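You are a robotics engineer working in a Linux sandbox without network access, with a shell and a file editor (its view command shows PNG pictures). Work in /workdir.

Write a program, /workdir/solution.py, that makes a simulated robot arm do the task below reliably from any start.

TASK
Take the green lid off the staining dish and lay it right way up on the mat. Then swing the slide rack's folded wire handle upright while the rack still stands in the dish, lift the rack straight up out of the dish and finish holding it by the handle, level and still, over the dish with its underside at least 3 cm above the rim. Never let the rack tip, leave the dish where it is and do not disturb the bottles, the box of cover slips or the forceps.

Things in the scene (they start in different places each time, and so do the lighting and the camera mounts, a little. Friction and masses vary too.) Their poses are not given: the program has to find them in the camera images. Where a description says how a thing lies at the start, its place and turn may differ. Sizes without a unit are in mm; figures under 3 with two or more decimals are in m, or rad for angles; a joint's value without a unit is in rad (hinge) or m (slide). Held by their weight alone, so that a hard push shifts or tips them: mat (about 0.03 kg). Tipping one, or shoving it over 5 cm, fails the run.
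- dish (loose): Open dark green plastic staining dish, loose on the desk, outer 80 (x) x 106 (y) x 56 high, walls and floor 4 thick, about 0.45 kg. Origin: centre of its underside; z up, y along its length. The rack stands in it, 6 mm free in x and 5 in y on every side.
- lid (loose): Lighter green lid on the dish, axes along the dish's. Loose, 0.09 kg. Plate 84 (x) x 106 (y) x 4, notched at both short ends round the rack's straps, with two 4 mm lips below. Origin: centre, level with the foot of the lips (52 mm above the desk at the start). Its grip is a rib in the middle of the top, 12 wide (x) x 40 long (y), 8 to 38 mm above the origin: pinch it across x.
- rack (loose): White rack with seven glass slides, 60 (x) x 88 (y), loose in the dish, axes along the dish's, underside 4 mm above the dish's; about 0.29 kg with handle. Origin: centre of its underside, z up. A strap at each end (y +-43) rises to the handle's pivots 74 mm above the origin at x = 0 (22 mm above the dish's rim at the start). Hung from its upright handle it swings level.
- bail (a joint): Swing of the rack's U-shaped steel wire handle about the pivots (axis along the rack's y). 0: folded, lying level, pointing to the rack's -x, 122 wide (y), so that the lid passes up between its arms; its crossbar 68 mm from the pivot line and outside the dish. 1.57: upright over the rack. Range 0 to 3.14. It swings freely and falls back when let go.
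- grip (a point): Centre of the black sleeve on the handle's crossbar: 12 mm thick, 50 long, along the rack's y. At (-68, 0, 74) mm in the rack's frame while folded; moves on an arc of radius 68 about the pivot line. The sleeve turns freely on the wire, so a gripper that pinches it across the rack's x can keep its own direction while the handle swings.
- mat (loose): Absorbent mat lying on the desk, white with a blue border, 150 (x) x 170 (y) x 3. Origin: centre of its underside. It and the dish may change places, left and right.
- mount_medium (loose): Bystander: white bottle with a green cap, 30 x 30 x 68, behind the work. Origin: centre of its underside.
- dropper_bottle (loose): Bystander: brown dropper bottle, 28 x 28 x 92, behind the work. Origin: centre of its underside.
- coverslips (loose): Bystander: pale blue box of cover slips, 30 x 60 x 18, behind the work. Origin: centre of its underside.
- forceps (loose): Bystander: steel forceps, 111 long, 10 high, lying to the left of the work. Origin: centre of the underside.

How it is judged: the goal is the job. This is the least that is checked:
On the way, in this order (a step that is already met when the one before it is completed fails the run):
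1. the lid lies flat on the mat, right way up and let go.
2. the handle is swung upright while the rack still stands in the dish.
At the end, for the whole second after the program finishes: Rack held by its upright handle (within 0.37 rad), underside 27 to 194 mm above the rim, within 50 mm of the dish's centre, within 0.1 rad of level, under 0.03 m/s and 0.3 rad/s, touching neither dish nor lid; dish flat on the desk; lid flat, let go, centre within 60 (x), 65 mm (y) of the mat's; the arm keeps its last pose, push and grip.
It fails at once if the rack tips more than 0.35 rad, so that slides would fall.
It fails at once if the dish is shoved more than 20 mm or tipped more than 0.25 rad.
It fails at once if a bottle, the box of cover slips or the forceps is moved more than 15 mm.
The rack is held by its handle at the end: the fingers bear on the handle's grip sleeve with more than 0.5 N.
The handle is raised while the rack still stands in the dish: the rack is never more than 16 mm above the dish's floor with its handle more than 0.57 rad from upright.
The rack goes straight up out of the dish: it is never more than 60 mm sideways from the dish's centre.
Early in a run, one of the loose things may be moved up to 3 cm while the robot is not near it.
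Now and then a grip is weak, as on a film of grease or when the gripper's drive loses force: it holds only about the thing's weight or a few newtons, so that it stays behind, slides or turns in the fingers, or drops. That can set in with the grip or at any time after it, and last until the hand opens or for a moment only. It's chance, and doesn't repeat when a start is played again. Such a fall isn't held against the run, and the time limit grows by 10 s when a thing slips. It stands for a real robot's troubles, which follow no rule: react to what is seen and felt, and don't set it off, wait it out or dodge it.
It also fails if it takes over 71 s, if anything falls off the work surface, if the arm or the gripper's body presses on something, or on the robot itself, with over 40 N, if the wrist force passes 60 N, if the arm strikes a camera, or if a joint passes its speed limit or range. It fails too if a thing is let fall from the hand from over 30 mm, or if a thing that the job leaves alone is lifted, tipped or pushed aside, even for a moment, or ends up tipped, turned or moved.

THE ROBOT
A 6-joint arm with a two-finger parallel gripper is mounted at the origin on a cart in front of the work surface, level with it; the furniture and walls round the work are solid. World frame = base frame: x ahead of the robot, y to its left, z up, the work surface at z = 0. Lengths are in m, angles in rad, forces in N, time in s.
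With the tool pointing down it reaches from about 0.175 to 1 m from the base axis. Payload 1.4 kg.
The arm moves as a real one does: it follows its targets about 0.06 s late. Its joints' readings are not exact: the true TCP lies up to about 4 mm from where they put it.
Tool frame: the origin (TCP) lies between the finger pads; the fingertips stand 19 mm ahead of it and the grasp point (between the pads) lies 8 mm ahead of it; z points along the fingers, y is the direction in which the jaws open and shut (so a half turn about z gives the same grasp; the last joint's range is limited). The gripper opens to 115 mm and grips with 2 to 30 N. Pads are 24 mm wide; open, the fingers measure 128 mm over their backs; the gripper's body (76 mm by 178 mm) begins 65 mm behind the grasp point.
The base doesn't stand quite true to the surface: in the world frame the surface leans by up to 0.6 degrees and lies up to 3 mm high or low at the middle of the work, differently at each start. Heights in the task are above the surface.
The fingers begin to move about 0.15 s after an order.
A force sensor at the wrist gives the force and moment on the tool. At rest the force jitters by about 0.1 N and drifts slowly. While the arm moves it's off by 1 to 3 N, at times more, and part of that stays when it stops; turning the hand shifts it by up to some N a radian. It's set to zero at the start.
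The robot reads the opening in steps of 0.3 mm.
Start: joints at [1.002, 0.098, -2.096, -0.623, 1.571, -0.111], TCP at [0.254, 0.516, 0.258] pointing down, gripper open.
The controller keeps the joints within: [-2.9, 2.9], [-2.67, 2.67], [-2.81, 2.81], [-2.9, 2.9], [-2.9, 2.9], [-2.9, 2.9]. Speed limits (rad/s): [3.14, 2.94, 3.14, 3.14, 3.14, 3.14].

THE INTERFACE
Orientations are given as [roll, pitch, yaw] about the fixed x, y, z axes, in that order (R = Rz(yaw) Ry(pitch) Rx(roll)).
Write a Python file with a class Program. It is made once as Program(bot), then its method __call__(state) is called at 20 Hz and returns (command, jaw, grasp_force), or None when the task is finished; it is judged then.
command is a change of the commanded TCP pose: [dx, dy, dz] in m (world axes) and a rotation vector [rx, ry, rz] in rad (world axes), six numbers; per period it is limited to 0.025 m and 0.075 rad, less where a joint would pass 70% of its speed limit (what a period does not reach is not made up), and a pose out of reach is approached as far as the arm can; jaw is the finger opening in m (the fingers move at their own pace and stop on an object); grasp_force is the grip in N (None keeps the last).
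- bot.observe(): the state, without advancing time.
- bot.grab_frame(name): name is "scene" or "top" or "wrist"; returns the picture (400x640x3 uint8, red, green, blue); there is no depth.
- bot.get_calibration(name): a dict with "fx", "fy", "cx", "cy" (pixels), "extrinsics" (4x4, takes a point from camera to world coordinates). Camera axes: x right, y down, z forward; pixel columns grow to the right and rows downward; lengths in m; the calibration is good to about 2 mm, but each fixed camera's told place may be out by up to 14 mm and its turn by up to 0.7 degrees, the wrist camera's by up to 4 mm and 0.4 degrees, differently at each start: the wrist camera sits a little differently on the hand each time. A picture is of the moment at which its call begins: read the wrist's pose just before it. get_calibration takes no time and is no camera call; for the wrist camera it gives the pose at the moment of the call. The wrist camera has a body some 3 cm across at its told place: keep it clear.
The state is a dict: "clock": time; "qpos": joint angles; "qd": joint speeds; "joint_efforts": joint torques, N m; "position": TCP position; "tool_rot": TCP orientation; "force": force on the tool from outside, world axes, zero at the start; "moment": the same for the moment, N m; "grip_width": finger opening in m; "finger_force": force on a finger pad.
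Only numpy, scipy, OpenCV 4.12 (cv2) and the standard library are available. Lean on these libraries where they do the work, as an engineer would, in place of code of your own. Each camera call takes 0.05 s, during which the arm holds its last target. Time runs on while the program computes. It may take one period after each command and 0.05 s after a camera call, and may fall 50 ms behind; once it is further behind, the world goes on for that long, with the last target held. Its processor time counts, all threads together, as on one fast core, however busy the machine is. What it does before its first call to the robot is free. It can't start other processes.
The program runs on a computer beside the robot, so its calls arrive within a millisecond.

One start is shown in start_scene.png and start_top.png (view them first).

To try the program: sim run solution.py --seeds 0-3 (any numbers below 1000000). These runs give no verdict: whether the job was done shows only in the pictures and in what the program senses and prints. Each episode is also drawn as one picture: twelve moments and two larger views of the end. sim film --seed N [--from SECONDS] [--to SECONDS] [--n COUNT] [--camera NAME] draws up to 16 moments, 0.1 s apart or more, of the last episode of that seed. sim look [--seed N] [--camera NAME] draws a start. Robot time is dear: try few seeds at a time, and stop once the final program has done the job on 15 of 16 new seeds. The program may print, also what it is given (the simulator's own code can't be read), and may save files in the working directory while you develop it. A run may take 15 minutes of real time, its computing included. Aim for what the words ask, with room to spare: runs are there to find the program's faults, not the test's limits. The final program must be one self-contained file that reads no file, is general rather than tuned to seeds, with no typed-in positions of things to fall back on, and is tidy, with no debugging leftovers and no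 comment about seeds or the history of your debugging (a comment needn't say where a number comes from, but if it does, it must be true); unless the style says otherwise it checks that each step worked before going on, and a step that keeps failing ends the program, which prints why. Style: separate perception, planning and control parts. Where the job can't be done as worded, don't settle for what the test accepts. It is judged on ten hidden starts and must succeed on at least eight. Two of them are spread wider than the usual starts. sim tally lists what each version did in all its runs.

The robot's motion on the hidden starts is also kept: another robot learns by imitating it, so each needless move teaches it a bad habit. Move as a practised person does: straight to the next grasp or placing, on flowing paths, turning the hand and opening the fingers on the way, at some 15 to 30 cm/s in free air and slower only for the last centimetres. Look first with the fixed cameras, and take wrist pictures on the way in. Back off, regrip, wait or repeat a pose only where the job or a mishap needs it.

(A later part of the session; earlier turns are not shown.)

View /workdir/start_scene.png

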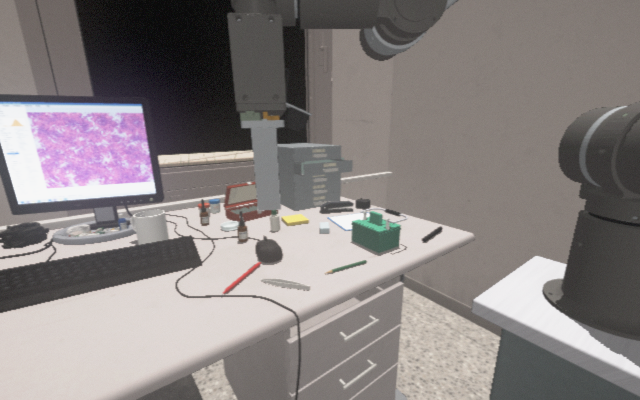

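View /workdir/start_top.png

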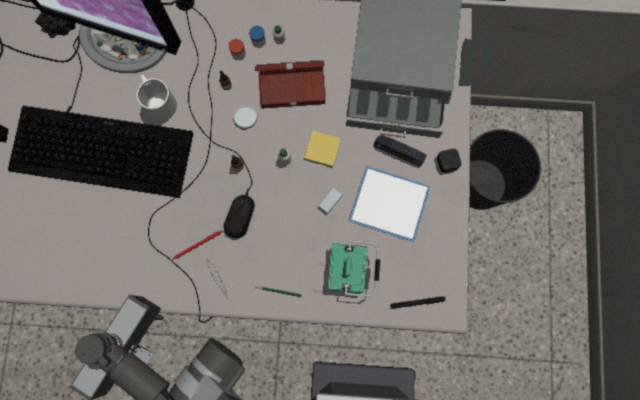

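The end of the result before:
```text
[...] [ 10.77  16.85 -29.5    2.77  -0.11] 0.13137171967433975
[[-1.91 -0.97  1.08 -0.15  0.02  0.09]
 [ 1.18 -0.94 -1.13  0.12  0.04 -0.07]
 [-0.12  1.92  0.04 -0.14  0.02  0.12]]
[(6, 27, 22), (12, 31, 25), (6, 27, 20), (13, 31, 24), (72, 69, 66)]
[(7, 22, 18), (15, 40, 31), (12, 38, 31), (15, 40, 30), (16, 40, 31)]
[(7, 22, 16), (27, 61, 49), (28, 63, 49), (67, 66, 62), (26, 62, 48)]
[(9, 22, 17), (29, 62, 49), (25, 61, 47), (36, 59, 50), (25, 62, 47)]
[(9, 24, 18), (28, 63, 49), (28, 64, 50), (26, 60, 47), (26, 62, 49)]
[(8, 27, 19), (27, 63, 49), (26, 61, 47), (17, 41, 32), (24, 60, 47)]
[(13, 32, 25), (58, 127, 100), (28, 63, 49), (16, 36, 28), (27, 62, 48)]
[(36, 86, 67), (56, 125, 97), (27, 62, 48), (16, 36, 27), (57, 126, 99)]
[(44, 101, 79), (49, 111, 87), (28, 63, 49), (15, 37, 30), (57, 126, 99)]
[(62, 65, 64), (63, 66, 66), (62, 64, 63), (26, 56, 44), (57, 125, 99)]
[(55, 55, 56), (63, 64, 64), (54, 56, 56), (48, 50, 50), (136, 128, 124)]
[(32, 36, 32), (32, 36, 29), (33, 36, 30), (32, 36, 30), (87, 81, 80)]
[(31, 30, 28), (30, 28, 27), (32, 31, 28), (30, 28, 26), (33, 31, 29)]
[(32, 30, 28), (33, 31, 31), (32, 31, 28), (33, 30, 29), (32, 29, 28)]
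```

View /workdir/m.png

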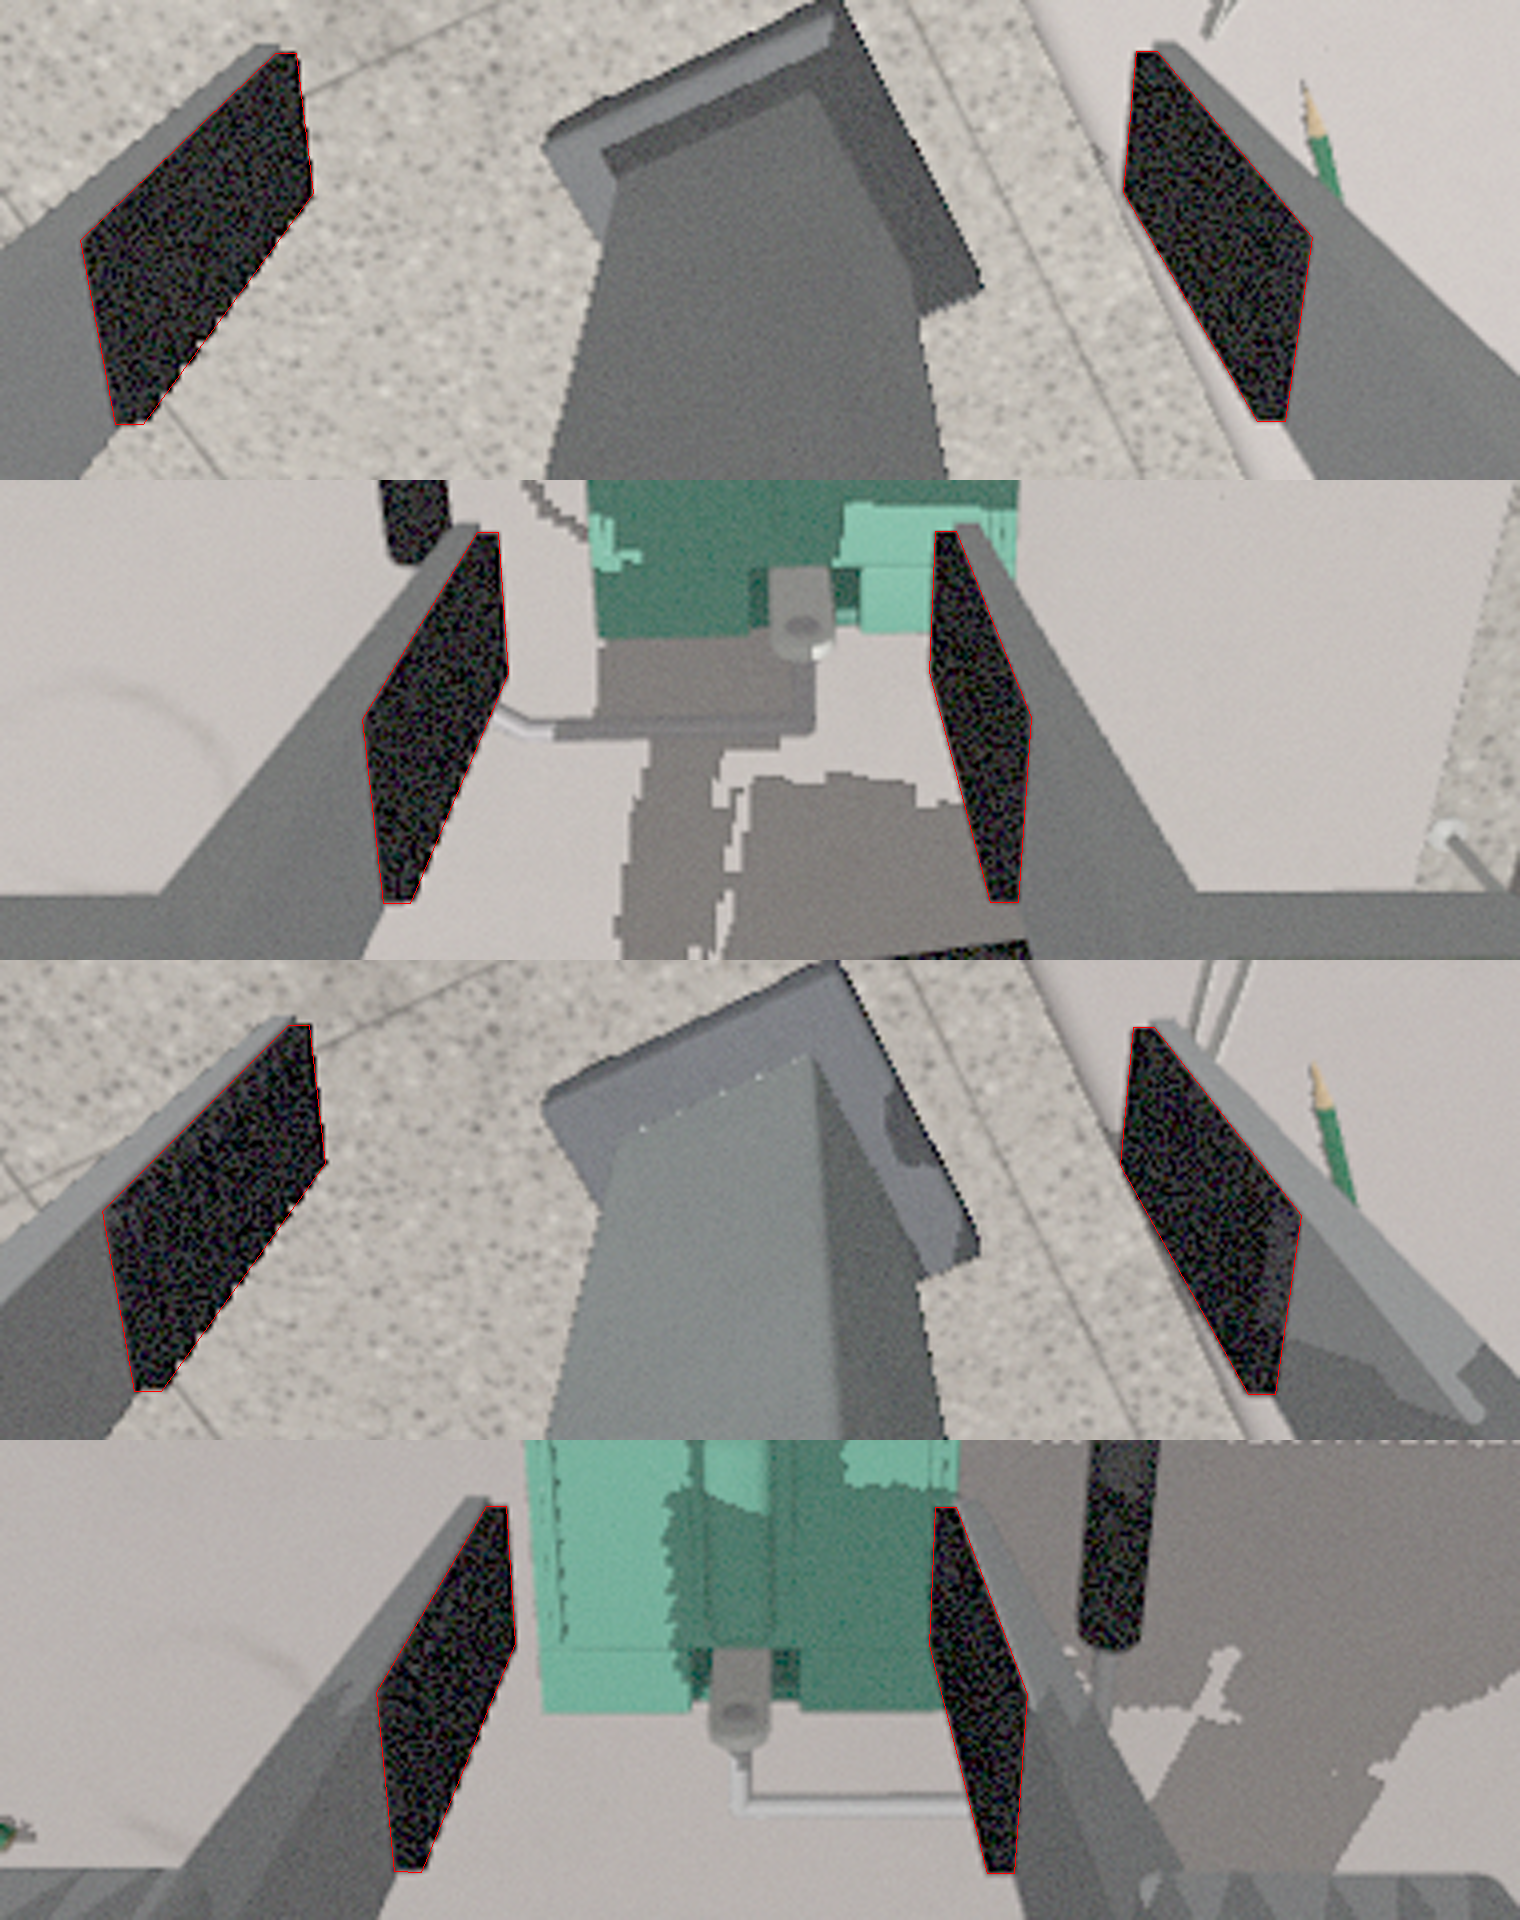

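```bash
cd /workdir; cat > solution.py <<'E'
"""Take the lid off the staining dish, raise the rack's handle and lift the rack out."""
import itertools
from dataclasses import dataclass, replace

import cv2
import numpy as np
from scipy.optimize import least_squares
from scipy.spatial.transform import Rotation

cv2.setNumThreads(1)

# ======================================================================================
# Geometry of the things and of the hand (m, rad)
# ======================================================================================
UP = np.array([0.0, 0.0, 1.0])
TOOL_DOWN = Rotation.from_euler("x", np.pi)


def box(x, y, z):
    """Corners of a box, given its extent along each axis."""
    return np.array(list(itertools.product(x, y, z)), float)


DISH = box((-0.040, 0.040), (-0.053, 0.053), (0.0, 0.056))
LID_PLATE = box((-0.042, 0.042), (-0.053, 0.053), (0.004, 0.008))
LID_SEAT = 0.052                 # lid's origin above the dish's while it is on
RIB_TOP = 0.038
MAT = box((-0.075, 0.075), (-0.085, 0.085), (0.003,))
MAT_TOP = 0.003
MAT_BORDER = 0.006
PIVOT_HEIGHT = 0.078             # handle's pivots above the desk
STRAP_TOP = 0.086
BAIL_RADIUS = 0.068
BAIL_HALF_WIDTH = 0.063
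SLEEVE = np.array([(0.006 * np.cos(a), y, 0.006 * np.sin(a))
                   for a in np.arange(16) * np.pi / 8 for y in (-0.025, 0.025)])
PINCHED_WIDTH = 0.012            # rib and sleeve alike
FINGERTIP = 0.019


def pad_corners(opening):
    """The black rubber of both pads, in the tool frame."""
    return [box((-0.0108, 0.0108), (s * (opening / 2 - 0.0001), s * (opening / 2 + 0.0028)),
                (-0.0295, 0.0169)) for s in (-1, 1)]


def hand_corners(opening):
    """Generous boxes round the parts of the hand that the wrist camera sees."""
    parts = [box((-0.1, 0.0), (-0.15, 0.15), (-0.058, -0.057))]
    for s in (-1, 1):
        inner = s * (opening / 2 - 0.001)
        parts.append(np.vstack([box((-0.013, 0.013), (inner, inner + s * 0.009), (0.020,)),
                                box((-0.016, 0.016), (inner, inner + s * 0.018), (-0.055,))]))
        parts.append(box((-0.020, 0.020), (inner, inner + s * 0.060), (-0.075, -0.052)))
    return parts


@dataclass(frozen=True)
class Pose:
    """A rigid placement."""
    p: np.ndarray
    rot: Rotation

    @staticmethod
    def level(p, yaw):
        return Pose(np.array(p, float), Rotation.from_euler("z", yaw))

    @property
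    def yaw(self):
        x = self.axis(0)
        return np.arctan2(x[1], x[0])

    def axis(self, i):
        return self.rot.as_matrix()[:, i]

    def place(self, points):
        return np.asarray(points) @ self.rot.as_matrix().T + self.p

    def local(self, points):
        return (np.asarray(points) - self.p) @ self.rot.as_matrix()

    def shifted(self, d):
        return Pose(self.p + d, self.rot)

    def nudged(self, d):
        """Shifted by d[:3] and turned about its origin by the rotation vector d[3:]."""
        return Pose(self.p + d[:3], Rotation.from_rotvec(d[3:]) * self.rot)

    def half_turned(self):
        return Pose(self.p, self.rot * Rotation.from_euler("z", np.pi))


def tool_pose(state):
    return Pose(np.array(state["position"]), Rotation.from_euler("xyz", state["tool_rot"]))


class Failure(Exception):
    """The job cannot go on."""


class Mishap(Exception):
    """A step went wrong and can be tried again."""


# ======================================================================================
# Perception
# ======================================================================================
def greenness(rgb):
    """About 1 on the lid and the dish, lit or in shadow, and about 0 elsewhere."""
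    r, g, b = rgb[..., 0], rgb[..., 1], rgb[..., 2]
    return np.clip(3.2 * np.minimum(g - r, 3 * (g - b)) / (g + r + 8), 0, 1)


def blueness(rgb):
    """About 1 on the mat's border."""
    r, g, b = rgb[..., 0], rgb[..., 1], rgb[..., 2]
    return np.clip(4.0 * np.minimum(b - r, 3 * (b - g)) / (b + r + 20), 0, 1)


def darkness(rgb):
    """About 1 on black rubber and 0 on the lit desk."""
    return (13 - np.sqrt(np.maximum(rgb[..., 0], rgb[..., 1]) + 8)) / 9


class View:
    """A picture, the camera that took it and the pixels that the hand hides."""

    def __init__(self, image, calibration, pose):
        self.rgb = cv2.GaussianBlur(image.astype(np.float32), (3, 3), 0.7)
        self.focal = np.array([calibration["fx"], calibration["fy"]])
        self.centre = np.array([calibration["cx"], calibration["cy"]])
        self.pose = pose
        self.hidden = np.zeros(image.shape[:2], np.uint8)

    def project(self, points):
        q = self.pose.local(points)
        return q[..., :2] / np.maximum(q[..., 2:], 0.01) * self.focal + self.centre

    def on_plane(self, pixels, height):
        """Where the rays through the pixels meet a level plane."""
        xy = (np.atleast_2d(pixels) - self.centre) / self.focal
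        rays = self.pose.rot.apply(np.c_[xy, np.ones(len(xy))])
        return self.pose.p + rays * (height - self.pose.p[2]) / rays[:, 2:]

    def silhouette(self, bodies):
        """Mask of the pixels covered by convex bodies."""
        mask = np.zeros_like(self.hidden)
        for corners in bodies:
            hull = cv2.convexHull(np.round(self.project(corners) * 8).astype(np.int32))
            cv2.fillConvexPoly(mask, hull, 1, shift=3)
        return mask

    def hide(self, bodies):
        self.hidden |= self.silhouette(bodies)

    @staticmethod
    def sample(layer, pixels, outside=0):
        xy = pixels.astype(np.float32)
        return cv2.remap(layer, xy[..., 0], xy[..., 1], cv2.INTER_LINEAR, borderValue=outside)


@dataclass
class Fit:
    pose: Pose
    support: float               # share of the visible outline that lies on an edge
    seen: float                  # share of the outline that is visible


def outline_samples(view, bodies):
    """Points along the joint silhouette of convex bodies, and its outward normals in the picture.

    bodies are in world coordinates; so are the points."""
    hulls = [cv2.convexHull(view.project(b).astype(np.float32), returnPoints=False)[:, 0]
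             for b in bodies]
    points, normals = [], []
    for k, (corners, hull) in enumerate(zip(bodies, hulls)):
        a, b = corners[hull], corners[np.roll(hull, -1)]
        along = view.project(b) - view.project(a)
        length = np.linalg.norm(along, axis=1) + 1e-9
        ends = np.cumsum(length)
        count = int(np.clip(ends[-1] / 2, 20, 120))
        arc = (np.arange(count) + 0.5) * ends[-1] / count
        edge = np.searchsorted(ends, arc)
        p = b[edge] + (a - b)[edge] * ((ends[edge] - arc) / length[edge])[:, None]
        n = (along[:, ::-1] * (1, -1) / length[:, None])[edge]
        others = bodies[:k] + bodies[k + 1:]
        keep = view.sample(view.silhouette(others), (view.project(p) + n)[None])[0] == 0
        points.append(p[keep])
        normals.append(n[keep])
    return np.vstack(points), np.vstack(normals)


def find_edges(view, feature, pixels, normals, reach):
    """For each pixel, the place along its normal where the feature falls most steeply."""
    steps = np.arange(-reach - 1.0, reach + 1.01, 0.25)
    lines = pixels[:, None] + normals[:, None] * steps[:, None]
    profile = feature(view.sample(view.rgb, lines))
    fall = profile[:, :-8] - profile[:, 8:]
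    offset = steps[4:-4][fall.argmax(axis=1)]
    visible = view.sample(view.hidden, lines, outside=1).max(axis=1) == 0
    return pixels + normals * offset[:, None], visible, fall.max(axis=1) > 0.08


def fit_outline(view, feature, shape, guess, spread, reaches):
    """Refine the pose of a shape (a list of convex bodies) until its outline lies on the edges.

    spread is the prior's standard deviation for three shifts and three turns; zero holds one."""
    spread = np.array(spread, float)
    free = spread > 0

    def posed(x):
        d = np.zeros(6)
        d[free] = x * spread[free]
        return guess.nudged(d)

    x = np.zeros(free.sum())
    for reach in reaches:
        pose = posed(x)
        points, normals = outline_samples(view, [pose.place(b) for b in shape])
        edges, visible, sharp = find_edges(view, feature, view.project(points), normals, reach)
        use = visible & sharp
        if use.sum() < 12:
            return Fit(guess, 0.0, visible.mean())
        points, normals, edges = pose.local(points[use]), normals[use], edges[use]

        def misfit(x):
            return ((view.project(posed(x).place(points)) - edges) * normals).sum(axis=1)

        slope = np.column_stack([(misfit(x + 0.01 * e) - misfit(x)) / 0.01 for e in np.eye(len(x))])
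        system = np.vstack([slope, 0.3 * np.eye(len(x))])
        start = np.r_[misfit(x), 0.3 * x]
        x = x + least_squares(lambda d: start + system @ d, np.zeros(len(x)), lambda d: system.copy(),
                              loss="cauchy", f_scale=max(0.5, reach / 4), max_nfev=12).x
    return Fit(posed(x), np.sum(np.abs(misfit(x)) < 1.0) / visible.sum(), visible.mean())


def search(view, evidence, template, anchor, reach):
    """Slide a template over a map of evidence; return the best level shift of anchor and its score."""
    pixel = view.project(anchor)
    margin = int(reach * view.focal[0] / np.linalg.norm(anchor - view.pose.p)) + 1
    x, y, w, h = cv2.boundingRect((template != 0).astype(np.uint8))
    if w == 0:
        return np.zeros(3), 0.0
    evidence = np.pad(np.where(view.hidden, 0, evidence).astype(np.float32), margin)
    scores = cv2.matchTemplate(evidence[y:y + h + 2 * margin, x:x + w + 2 * margin],
                               template[y:y + h, x:x + w].astype(np.float32), cv2.TM_CCORR)
    rows, columns = np.ogrid[-margin:margin + 1, -margin:margin + 1]
    scores *= 1 - 0.1 * np.hypot(rows, columns).astype(np.float32) / margin
    _, best, _, where = cv2.minMaxLoc(scores)
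    return view.on_plane(pixel + np.array(where) - margin, anchor[2])[0] - anchor, best


def rimmed(mask, width):
    """Template that is +1 just inside a silhouette's edge and -1 just outside it."""
    kernel = np.ones((2 * width + 1,) * 2, np.uint8)
    return 2.0 * mask.astype(np.float32) - cv2.erode(mask, kernel) - cv2.dilate(mask, kernel)


def rectangles(view, mask, height):
    """The blobs of a mask as level rectangles: (pose with y along the length, width, length)."""
    contours, _ = cv2.findContours(mask.astype(np.uint8), cv2.RETR_EXTERNAL, cv2.CHAIN_APPROX_SIMPLE)
    for contour in contours:
        if cv2.arcLength(contour, True) > 60:
            points = view.on_plane(contour[:, 0], height)[:, :2].astype(np.float32)
            centre, (a, b), angle = cv2.minAreaRect(points * 1000)
            yaw = np.radians(angle if a < b else angle + 90)
            yield Pose.level((*np.divide(centre, 1000), 0), yaw), min(a, b) / 1000, max(a, b) / 1000


def best_rectangle(view, mask, height, corners, name):
    """Pose on the desk of the blob that is most like a box in size."""
    size = np.ptp(corners, axis=0)[:2]
    found = [(np.abs(size - sides).max(), pose) for pose, *sides in rectangles(view, mask, height)]
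    error, pose = min(found, key=lambda f: f[0], default=(np.inf, None))
    if error > 0.03:
        raise Failure(f"the {name} is not to be seen from above")
    return pose


class Eyes:
    """Takes pictures and finds the things in them."""

    COVERED_DISH = [DISH, LID_PLATE + LID_SEAT * UP]

    def __init__(self, bot):
        self.bot = bot
        self.mount = None        # the wrist camera in the tool frame

    def _take(self, name):
        calibration = self.bot.get_calibration(name)
        told = np.array(calibration["extrinsics"])
        pose = Pose(told[:3, 3], Rotation.from_matrix(told[:3, :3]))
        return View(self.bot.grab_frame(name), calibration, pose)

    def top(self):
        return self._take("top")

    def calibrate_wrist(self):
        """Find how the wrist camera sits on the hand from where it sees the finger pads."""
        state = self.bot.observe()
        tool, view = tool_pose(state), self._take("wrist")
        fit = fit_outline(view, darkness, pad_corners(state["grip_width"]), tool,
                          (0.002,) * 3 + (0.003,) * 3, (10, 6, 3, 2))
        seen = fit.pose if fit.support > 0.5 else tool
        self.mount = Pose(seen.local(view.pose.p), seen.rot.inv() * view.pose.rot)

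    def wrist(self):
        state = self.bot.observe()
        tool, view = tool_pose(state), self._take("wrist")
        view.pose = Pose(tool.place(self.mount.p), tool.rot * self.mount.rot)
        view.hide([tool.place(part) for part in hand_corners(state["grip_width"])])
        return view

    def survey(self):
        """Rough poses of the covered dish (to a half turn) and of the mat, from above."""
        view = self.top()
        green = cv2.morphologyEx((greenness(view.rgb) > 0.4).astype(np.uint8), cv2.MORPH_OPEN, np.ones((3, 3)))
        blue = cv2.morphologyEx((blueness(view.rgb) > 0.35).astype(np.uint8), cv2.MORPH_CLOSE, np.ones((5, 5)))
        dish = best_rectangle(view, green, LID_SEAT, LID_PLATE, "lid")
        fit = fit_outline(view, greenness, self.COVERED_DISH, dish, (0.01, 0.01, 0, 0, 0, 0.1), (4, 2))
        return fit.pose, best_rectangle(view, blue, MAT_TOP, MAT, "mat")

    @staticmethod
    def green_thing(view, shape, guess, reach, height_spread):
        """Pose of the dish or the lid, standing level within reach of the guess."""
        bodies = [guess.place(b) for b in shape]
        shift, _ = search(view, 2 * greenness(view.rgb) - 1, rimmed(view.silhouette(bodies), 6),
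                          bodies[-1].mean(axis=0), reach)
        return fit_outline(view, greenness, shape, guess.shifted(shift),
                           (0.01, 0.01, height_spread, 0, 0, 0.1), (8, 4, 2))

    @staticmethod
    def mat(view, guess):
        """Pose of the mat from its border, or the guess if too little of that shows."""
        inner = MAT - np.sign(MAT) * (MAT_BORDER, MAT_BORDER, 0)
        border = view.silhouette([guess.place(MAT)]) - view.silhouette([guess.place(inner)])
        shift, _ = search(view, blueness(view.rgb), border, guess.place(MAT).mean(axis=0), 0.06)
        fit = fit_outline(view, blueness, [MAT], guess.shifted(shift), (0.01, 0.01, 0, 0, 0, 0.1), (8, 4, 2))
        return fit.pose if fit.support > 0.6 and fit.seen > 0.3 else guess

    @staticmethod
    def sleeve(view, dish):
        """Pose of the folded handle's sleeve, on either side of the dish; its x points at the pivots."""
        dark = darkness(view.rgb) * (1 - greenness(view.rgb))
        found = []
        for side in (dish, dish.half_turned()):
            guess = Pose(side.place((-BAIL_RADIUS, 0, PIVOT_HEIGHT)), side.rot)
            mask = view.silhouette([guess.place(SLEEVE)])
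            shift, score = search(view, dark - 0.5, rimmed(mask, 4), guess.p, 0.010)
            found.append((score / max(mask.sum(), 1), guess.shifted(shift)))
        _, guess = max(found, key=lambda f: f[0])
        return fit_outline(view, darkness, [SLEEVE], guess, (0.004, 0.004, 0, 0, 0, 0.04), (4, 2))


# ======================================================================================
# Planning: where the hand should go. A hand target is [x, y, z, yaw, tilt x, tilt y].
# ======================================================================================
OPENING = 0.042                  # jaws on the way to the rib or the sleeve
RIB_GRASP = 0.036                # TCP above the lid's origin
SLEEVE_GRASP = 0.004             # TCP above the sleeve's axis
HOVER = 0.150                    # TCP above the desk when it passes over the dish
LID_RISE = 0.052                 # takes the lid's lips over the straps
RACK_RISE = 0.112                # puts the rack's underside 6 cm above the rim
ARC_SLACK = 0.0015               # the swing ends this much high, so that it never presses on the rack


def hand_rotation(target):
    return Rotation.from_rotvec([*target[4:], 0]) * Rotation.from_euler("z", target[3]) * TOOL_DOWN


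def pinch_target(thing, height, yaw_near):
    """Hand above a thing's origin with the jaws across its x, by the smaller turn from yaw_near."""
    normal = thing.axis(2)
    tilt = Rotation.align_vectors(normal, UP)[0]
    yaw = Pose(thing.p, tilt.inv() * thing.rot).yaw + np.pi / 2
    yaw = yaw_near + (yaw - yaw_near + np.pi / 2) % np.pi - np.pi / 2
    return np.r_[thing.p + height * normal, yaw, tilt.as_rotvec()[:2]]


def at_height(target, z):
    return np.r_[target[:2], z, target[3:]]


def footprint_gap(lid, dish):
    """Gap, seen from above, between the lid and the dish with its folded handle."""
    handle = box((-BAIL_RADIUS - 0.006, 0.040), (-BAIL_HALF_WIDTH, BAIL_HALF_WIDTH), (0,))
    a, b = lid.place(LID_PLATE), dish.place(handle)
    axes = [s * pose.axis(i) for pose in (lid, dish) for i in (0, 1) for s in (-1, 1)]
    return max((a @ n).min() - (b @ n).max() for n in axes)


def lid_rest(mat, lid, dish):
    """Where to lay the lid, unturned: the middle of the mat, or a little further from a close dish."""
    rest = Pose.level(mat.p + MAT_TOP * UP, lid.yaw)
    away = (mat.p - dish.p) * (1, 1, 0)
    spare = np.clip(0.025 - footprint_gap(rest, dish), 0, 0.015)
    return rest.shifted(spare * away / np.linalg.norm(away))


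def swing_path(sleeve):
    """Displacement of the hand, as a function of 0..1, that swings the handle upright."""
    def path(u):
        angle = u * np.pi / 2
        return np.r_[BAIL_RADIUS * (1 - np.cos(angle)) * sleeve.axis(0)
                     + (BAIL_RADIUS + ARC_SLACK) * np.sin(angle) * UP, 0, 0, 0]
    return path


# ======================================================================================
# Control
# ======================================================================================
PERIOD = 0.05


@dataclass
class Stroke:
    """A smooth displacement: its speed ramps up, stays level and ramps down."""
    path: callable
    cruise: float                # time it would take at full speed
    ramp: float
    time: float = 0.0

    def progress(self):
        def run_up(t):
            u = np.clip(t / self.ramp, 0, 1)
            return self.ramp * (u ** 3 - u ** 4 / 2) + max(t - self.ramp, 0)
        return (run_up(self.time) - run_up(self.time - self.cruise)) / self.cruise

    @property
    def left(self):
        return self.cruise + self.ramp - self.time


class Arm:
    """Moves the hand by overlapping strokes, so that one move flows into the next."""

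    def __init__(self, state):
        self.state = state
        self.target = np.r_[state["position"], state["tool_rot"][2], 0, 0]
        self.rotation = tool_pose(state).rot
        self.strokes = []
        self.jaw, self.force = state["grip_width"], 15.0

    @property
    def goal(self):
        """Where the strokes under way will end."""
        return self.target + sum(s.path(1.0) - s.path(s.progress()) for s in self.strokes)

    @property
    def position(self):
        return np.array(self.state["position"])

    @property
    def time_left(self):
        return max((s.left for s in self.strokes), default=0.0)

    @property
    def level_distance_left(self):
        return np.linalg.norm((self.goal - self.target)[:2])

    def follow(self, path, cruise, ramp):
        self.strokes.append(Stroke(path, max(cruise, ramp), ramp))

    def move_by(self, delta, speed=0.28, ramp=0.35):
        delta = np.r_[delta, np.zeros(6 - len(delta))]
        cruise = max(np.linalg.norm(delta[:3]) / speed, np.linalg.norm(delta[3:]) / 1.1)
        self.follow(lambda u: u * delta, cruise, ramp)

    def move_to(self, goal, **pace):
        self.move_by(goal - self.goal, **pace)

    def stop(self):
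        self.strokes = []

    def grip(self, jaw, force=None):
        self.jaw, self.force = jaw, force or self.force

    def step(self):
        """The command for one period."""
        delta = np.zeros(6)
        for stroke in self.strokes:
            delta -= stroke.path(stroke.progress())
            stroke.time += PERIOD
            delta += stroke.path(stroke.progress())
        self.strokes = [s for s in self.strokes if s.left > 1e-6]
        self.target = self.target + delta
        rotation = hand_rotation(self.target)
        turn = (rotation * self.rotation.inv()).as_rotvec()
        self.rotation = rotation
        return np.r_[delta[:3], turn], self.jaw, self.force

    def until(self, done, watch=None):
        """Go on until done() or until the strokes have run out."""
        while self.strokes and not done():
            yield self.step()
            if watch:
                watch()

    def finish(self, watch=None):
        yield from self.until(lambda: False, watch)

    def wait(self, seconds, done=lambda: False, watch=None):
        for _ in range(round(seconds / PERIOD)):
            if done():
                return
            yield self.step()
            if watch:
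                watch()


# ======================================================================================
# The job
# ======================================================================================
class Program:
    def __init__(self, bot):
        self.bot = bot
        self.eyes = Eyes(bot)
        self.arm = Arm(bot.observe())
        self.steps = self.job()

    def __call__(self, state):
        self.arm.state = state
        try:
            return next(self.steps, None)
        except (Failure, Mishap) as why:
            print(f"Stopped: {why}.")
            return None

    def job(self):
        self.dish, self.mat = self.eyes.survey()
        self.eyes.calibrate_wrist()
        yield from self.reach_lid()
        yield from self.pinch(15)
        yield from self.lay_lid()
        yield from self.reach_sleeve()
        yield from self.pinch(25)
        yield from self.lift_rack()

    def look_at_covered_dish(self, reach):
        view = self.eyes.wrist()
        fit = self.eyes.green_thing(view, Eyes.COVERED_DISH, self.dish, reach, 0.003)
        if fit.support < 0.5:
            raise Mishap("the lid is not where it was")
        self.dish = fit.pose
        self.lid = self.dish.shifted(LID_SEAT * UP)
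        return view

    def reach_lid(self):
        arm = self.arm
        self.lid = self.dish.shifted(LID_SEAT * UP)
        yaw = np.arctan2(self.lid.p[1], self.lid.p[0])
        arm.grip(OPENING)
        arm.move_to(at_height(pinch_target(self.lid, RIB_GRASP, yaw), HOVER + 0.02), speed=0.3, ramp=0.45)
        yield from arm.until(lambda: arm.level_distance_left < 0.09)
        view = self.look_at_covered_dish(0.07)
        self.mat = self.eyes.mat(view, replace(self.mat, p=np.r_[self.mat.p[:2], self.dish.p[2]]))
        grasp = pinch_target(self.lid, RIB_GRASP, arm.goal[3])
        arm.move_to(at_height(grasp, arm.goal[2]), ramp=0.25)
        yield from arm.until(lambda: arm.level_distance_left < 0.05)
        arm.move_to(grasp, speed=0.16, ramp=0.4)
        yield from arm.until(lambda: arm.target[2] < grasp[2] + 0.055)
        view = self.look_at_covered_dish(0.04)
        self.sleeve = self.eyes.sleeve(view, self.dish).pose
        if self.sleeve.axis(0) @ self.dish.axis(0) < 0:
            self.dish = self.dish.half_turned()
        arm.move_to(pinch_target(self.lid, RIB_GRASP, arm.goal[3]), ramp=0.15)

    def pinch(self, force):
        arm = self.arm
        yield from arm.until(lambda: arm.time_left < 0.2)
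        arm.grip(0.0, force)
        yield from arm.finish()
        yield from arm.wait(1.0, lambda: arm.state["finger_force"] > 0.6 * force
                            and arm.state["grip_width"] < PINCHED_WIDTH + 0.002)
        self.check_hold()

    def check_hold(self):
        if self.arm.state["grip_width"] < PINCHED_WIDTH - 0.004:
            raise Mishap("the fingers lost their hold")

    def lay_lid(self):
        arm, watch = self.arm, self.check_hold
        start = arm.goal
        arm.move_by(LID_RISE * UP, speed=0.15, ramp=0.3)
        yield from arm.until(lambda: arm.target[2] - start[2] > 0.032, watch)
        arm.move_by((lid_rest(self.mat, self.lid, self.dish).p - self.lid.p) * (1, 1, 0), ramp=0.4)
        yield from arm.wait(0.2, watch=watch)
        view = self.eyes.wrist()
        view.hide([self.lid.shifted(arm.position - start[:3]).place(LID_PLATE * 1.08)])
        self.mat = self.eyes.mat(view, self.mat)
        rest = lid_rest(self.mat, self.lid, self.dish)
        down = pinch_target(rest, RIB_GRASP, arm.goal[3])
        arm.move_to(at_height(down, arm.goal[2]))
        yield from arm.until(lambda: footprint_gap(self.lid.shifted(arm.target[:3] - start[:3]), self.dish) > 0.0
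                             and arm.level_distance_left < 0.08, watch)
        arm.move_to(at_height(down, down[2] + 0.005), speed=0.2)
        yield from arm.until(lambda: arm.time_left < 0.2, watch)
        arm.move_by(-0.012 * UP, speed=0.018, ramp=0.15)
        free = arm.state["force"][2]
        yield from arm.until(lambda: arm.state["force"][2] > free + 2.0, watch)
        arm.stop()
        self.lid = rest
        arm.grip(OPENING)
        yield from arm.wait(0.6, lambda: arm.state["grip_width"] > PINCHED_WIDTH + 0.004)

    def reach_sleeve(self):
        arm = self.arm
        grasp = pinch_target(self.sleeve, SLEEVE_GRASP, arm.goal[3])
        arm.move_to(at_height(arm.goal, self.dish.p[2] + HOVER - 0.01), speed=0.25, ramp=0.3)
        yield from arm.until(lambda: arm.target[2] > self.lid.p[2] + RIB_TOP + FINGERTIP)
        arm.move_to(at_height(grasp, arm.goal[2]))
        yield from arm.until(lambda: arm.level_distance_left < 0.02)
        arm.move_to(grasp, speed=0.14, ramp=0.4)
        yield from arm.wait(0.15)
        view = self.eyes.wrist()
        self.dish = self.eyes.green_thing(view, [DISH], self.dish, 0.04, 0).pose
        self.sleeve = self.eyes.sleeve(view, self.dish).pose
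        arm.move_to(pinch_target(self.sleeve, SLEEVE_GRASP, arm.goal[3]), ramp=0.15)

    def lift_rack(self):
        arm, watch = self.arm, self.check_hold
        arm.follow(swing_path(self.sleeve), 0.8, 0.45)
        yield from arm.finish(watch)
        arm.move_by(RACK_RISE * UP, speed=0.15, ramp=0.6)
        yield from arm.finish(watch)
        for _ in range(12):
            yield from arm.wait(0.05, watch=watch)
            self.eyes.wrist()
E
cat > dev/wrap.py <<'E'


# ---------------- development logging ----------------
import pickle as _pk, glob as _gl, time as _tm, traceback as _tb
np.set_printoptions(precision=4,suppress=True,linewidth=160)
class _Bot:
    def __init__(s,b): s.b=b; s.pics=[]
    def observe(s): return s.b.observe()
    def get_calibration(s,n): return s.b.get_calibration(n)
    def grab_frame(s,n):
        st=s.b.observe(); c=s.b.get_calibration(n); im=s.b.grab_frame(n); s.pics.append((n,st,c,im)); _CUR[0]=len(s.pics)-1; return im
_CUR=[0]; _FITS=[]
_fo=fit_outline
def fit_outline(view,feature,shape,guess,spread,reaches):
    f=_fo(view,feature,shape,guess,spread,reaches)
    _FITS.append((_CUR[0],feature.__name__,[view.project(f.pose.place(b)) for b in shape],f.pose.p,f.pose.yaw,f.support,f.seen,view.hidden))
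    return f
_P=Program
class Program(_P):
    def __init__(s,bot):
        s._b=_Bot(bot); s._tr=[]; super().__init__(s._b)
    def __call__(s,st):
        try: r=super().__call__(st)
        except Exception: _tb.print_exc(); print(_tb.format_exc()); r=None
        g=s.steps; names=[]
        while g is not None and hasattr(g,'gi_code'): names.append(g.gi_code.co_name); g=g.gi_yieldfrom
        r=_inject(s,st,r,names)
        s._tr.append((st,s.arm.target.copy(),None if r is None else r[1],names))
        if r is None:
            k=len(_gl.glob('/workdir/dev/log/*.pkl'))
            _pk.dump(dict(pics=s._b.pics,tr=s._tr,fits=_FITS,mount=(s.eyes.mount.p,s.eyes.mount.rot.as_matrix())),open(f'/workdir/dev/log/{k}.pkl','wb'))
            print('log',k)
        return r
def _inject(s,st,r,names): return r
E
mkdir -p dev/log
cat > dev/go.sh <<'E'
#!/bin/bash
cd /workdir; cat solution.py dev/wrap.py $2 > dev/t.py; sim run dev/t.py --seeds $1
E
chmod +x dev/go.sh
cat > dev/show.py <<'E'
import sys,pickle,numpy as np,cv2
np.set_printoptions(precision=1,suppress=True,linewidth=170)
k=sys.argv[1]; d=pickle.load(open(f'/workdir/dev/log/{k}.pkl','rb')); opt=sys.argv[2] if len(sys.argv)>2 else ''
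if 't' in opt:
    a,b=(float(sys.argv[3]),float(sys.argv[4])) if len(sys.argv)>4 else (0,99)
    pv=None
    for st,tg,j,n in d['tr']:
        v=0 if pv is None else np.linalg.norm(st['position']-pv['position'])/(st['clock']-pv['clock']); pv=st
        if a<=st['clock']<=b: print(f"{st['clock']:.2f}",st['position']*1000,(tg[:3]-st['position'])*1000,f"v{v*100:.0f} F",st['force'],'M',st['moment']*100,f"w{st['grip_width']*1000:.1f} f{st['finger_force']:.1f}",'/'.join(n[1:]))
ims=[p[3].copy() for p in d['pics']]
for i,name,uv,p,yaw,sup,seen,hid in d['fits']:
    print(i,f"t={d['pics'][i][1]['clock']:.2f}",name,p*1000,f'yaw {np.degrees(yaw):.1f} sup {sup:.2f} seen {seen:.2f}')
    for u in uv: cv2.polylines(ims[i],[cv2.convexHull((u*8).round().astype(np.int32))],True,(255,0,0),1,cv2.LINE_AA,3)
    cv2.drawContours(ims[i],cv2.findContours(hid,cv2.RETR_LIST,cv2.CHAIN_APPROX_SIMPLE)[0],-1,(255,255,0))
for im,p in zip(ims,d['pics']): cv2.putText(im,f"{p[1]['clock']:.2f}",(5,20),0,.7,(255,255,0),2)
if 'e' in opt: ims=ims[-12:]
ims=ims[:12]
while len(ims)%3: ims.append(ims[0]*0)
cv2.imwrite('/workdir/m.png',np.vstack([np.hstack(ims[i:i+3]) for i in range(0,len(ims),3)])[...,::-1])
E
dev/go.sh 0; python3 dev/show.py 0 t
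```

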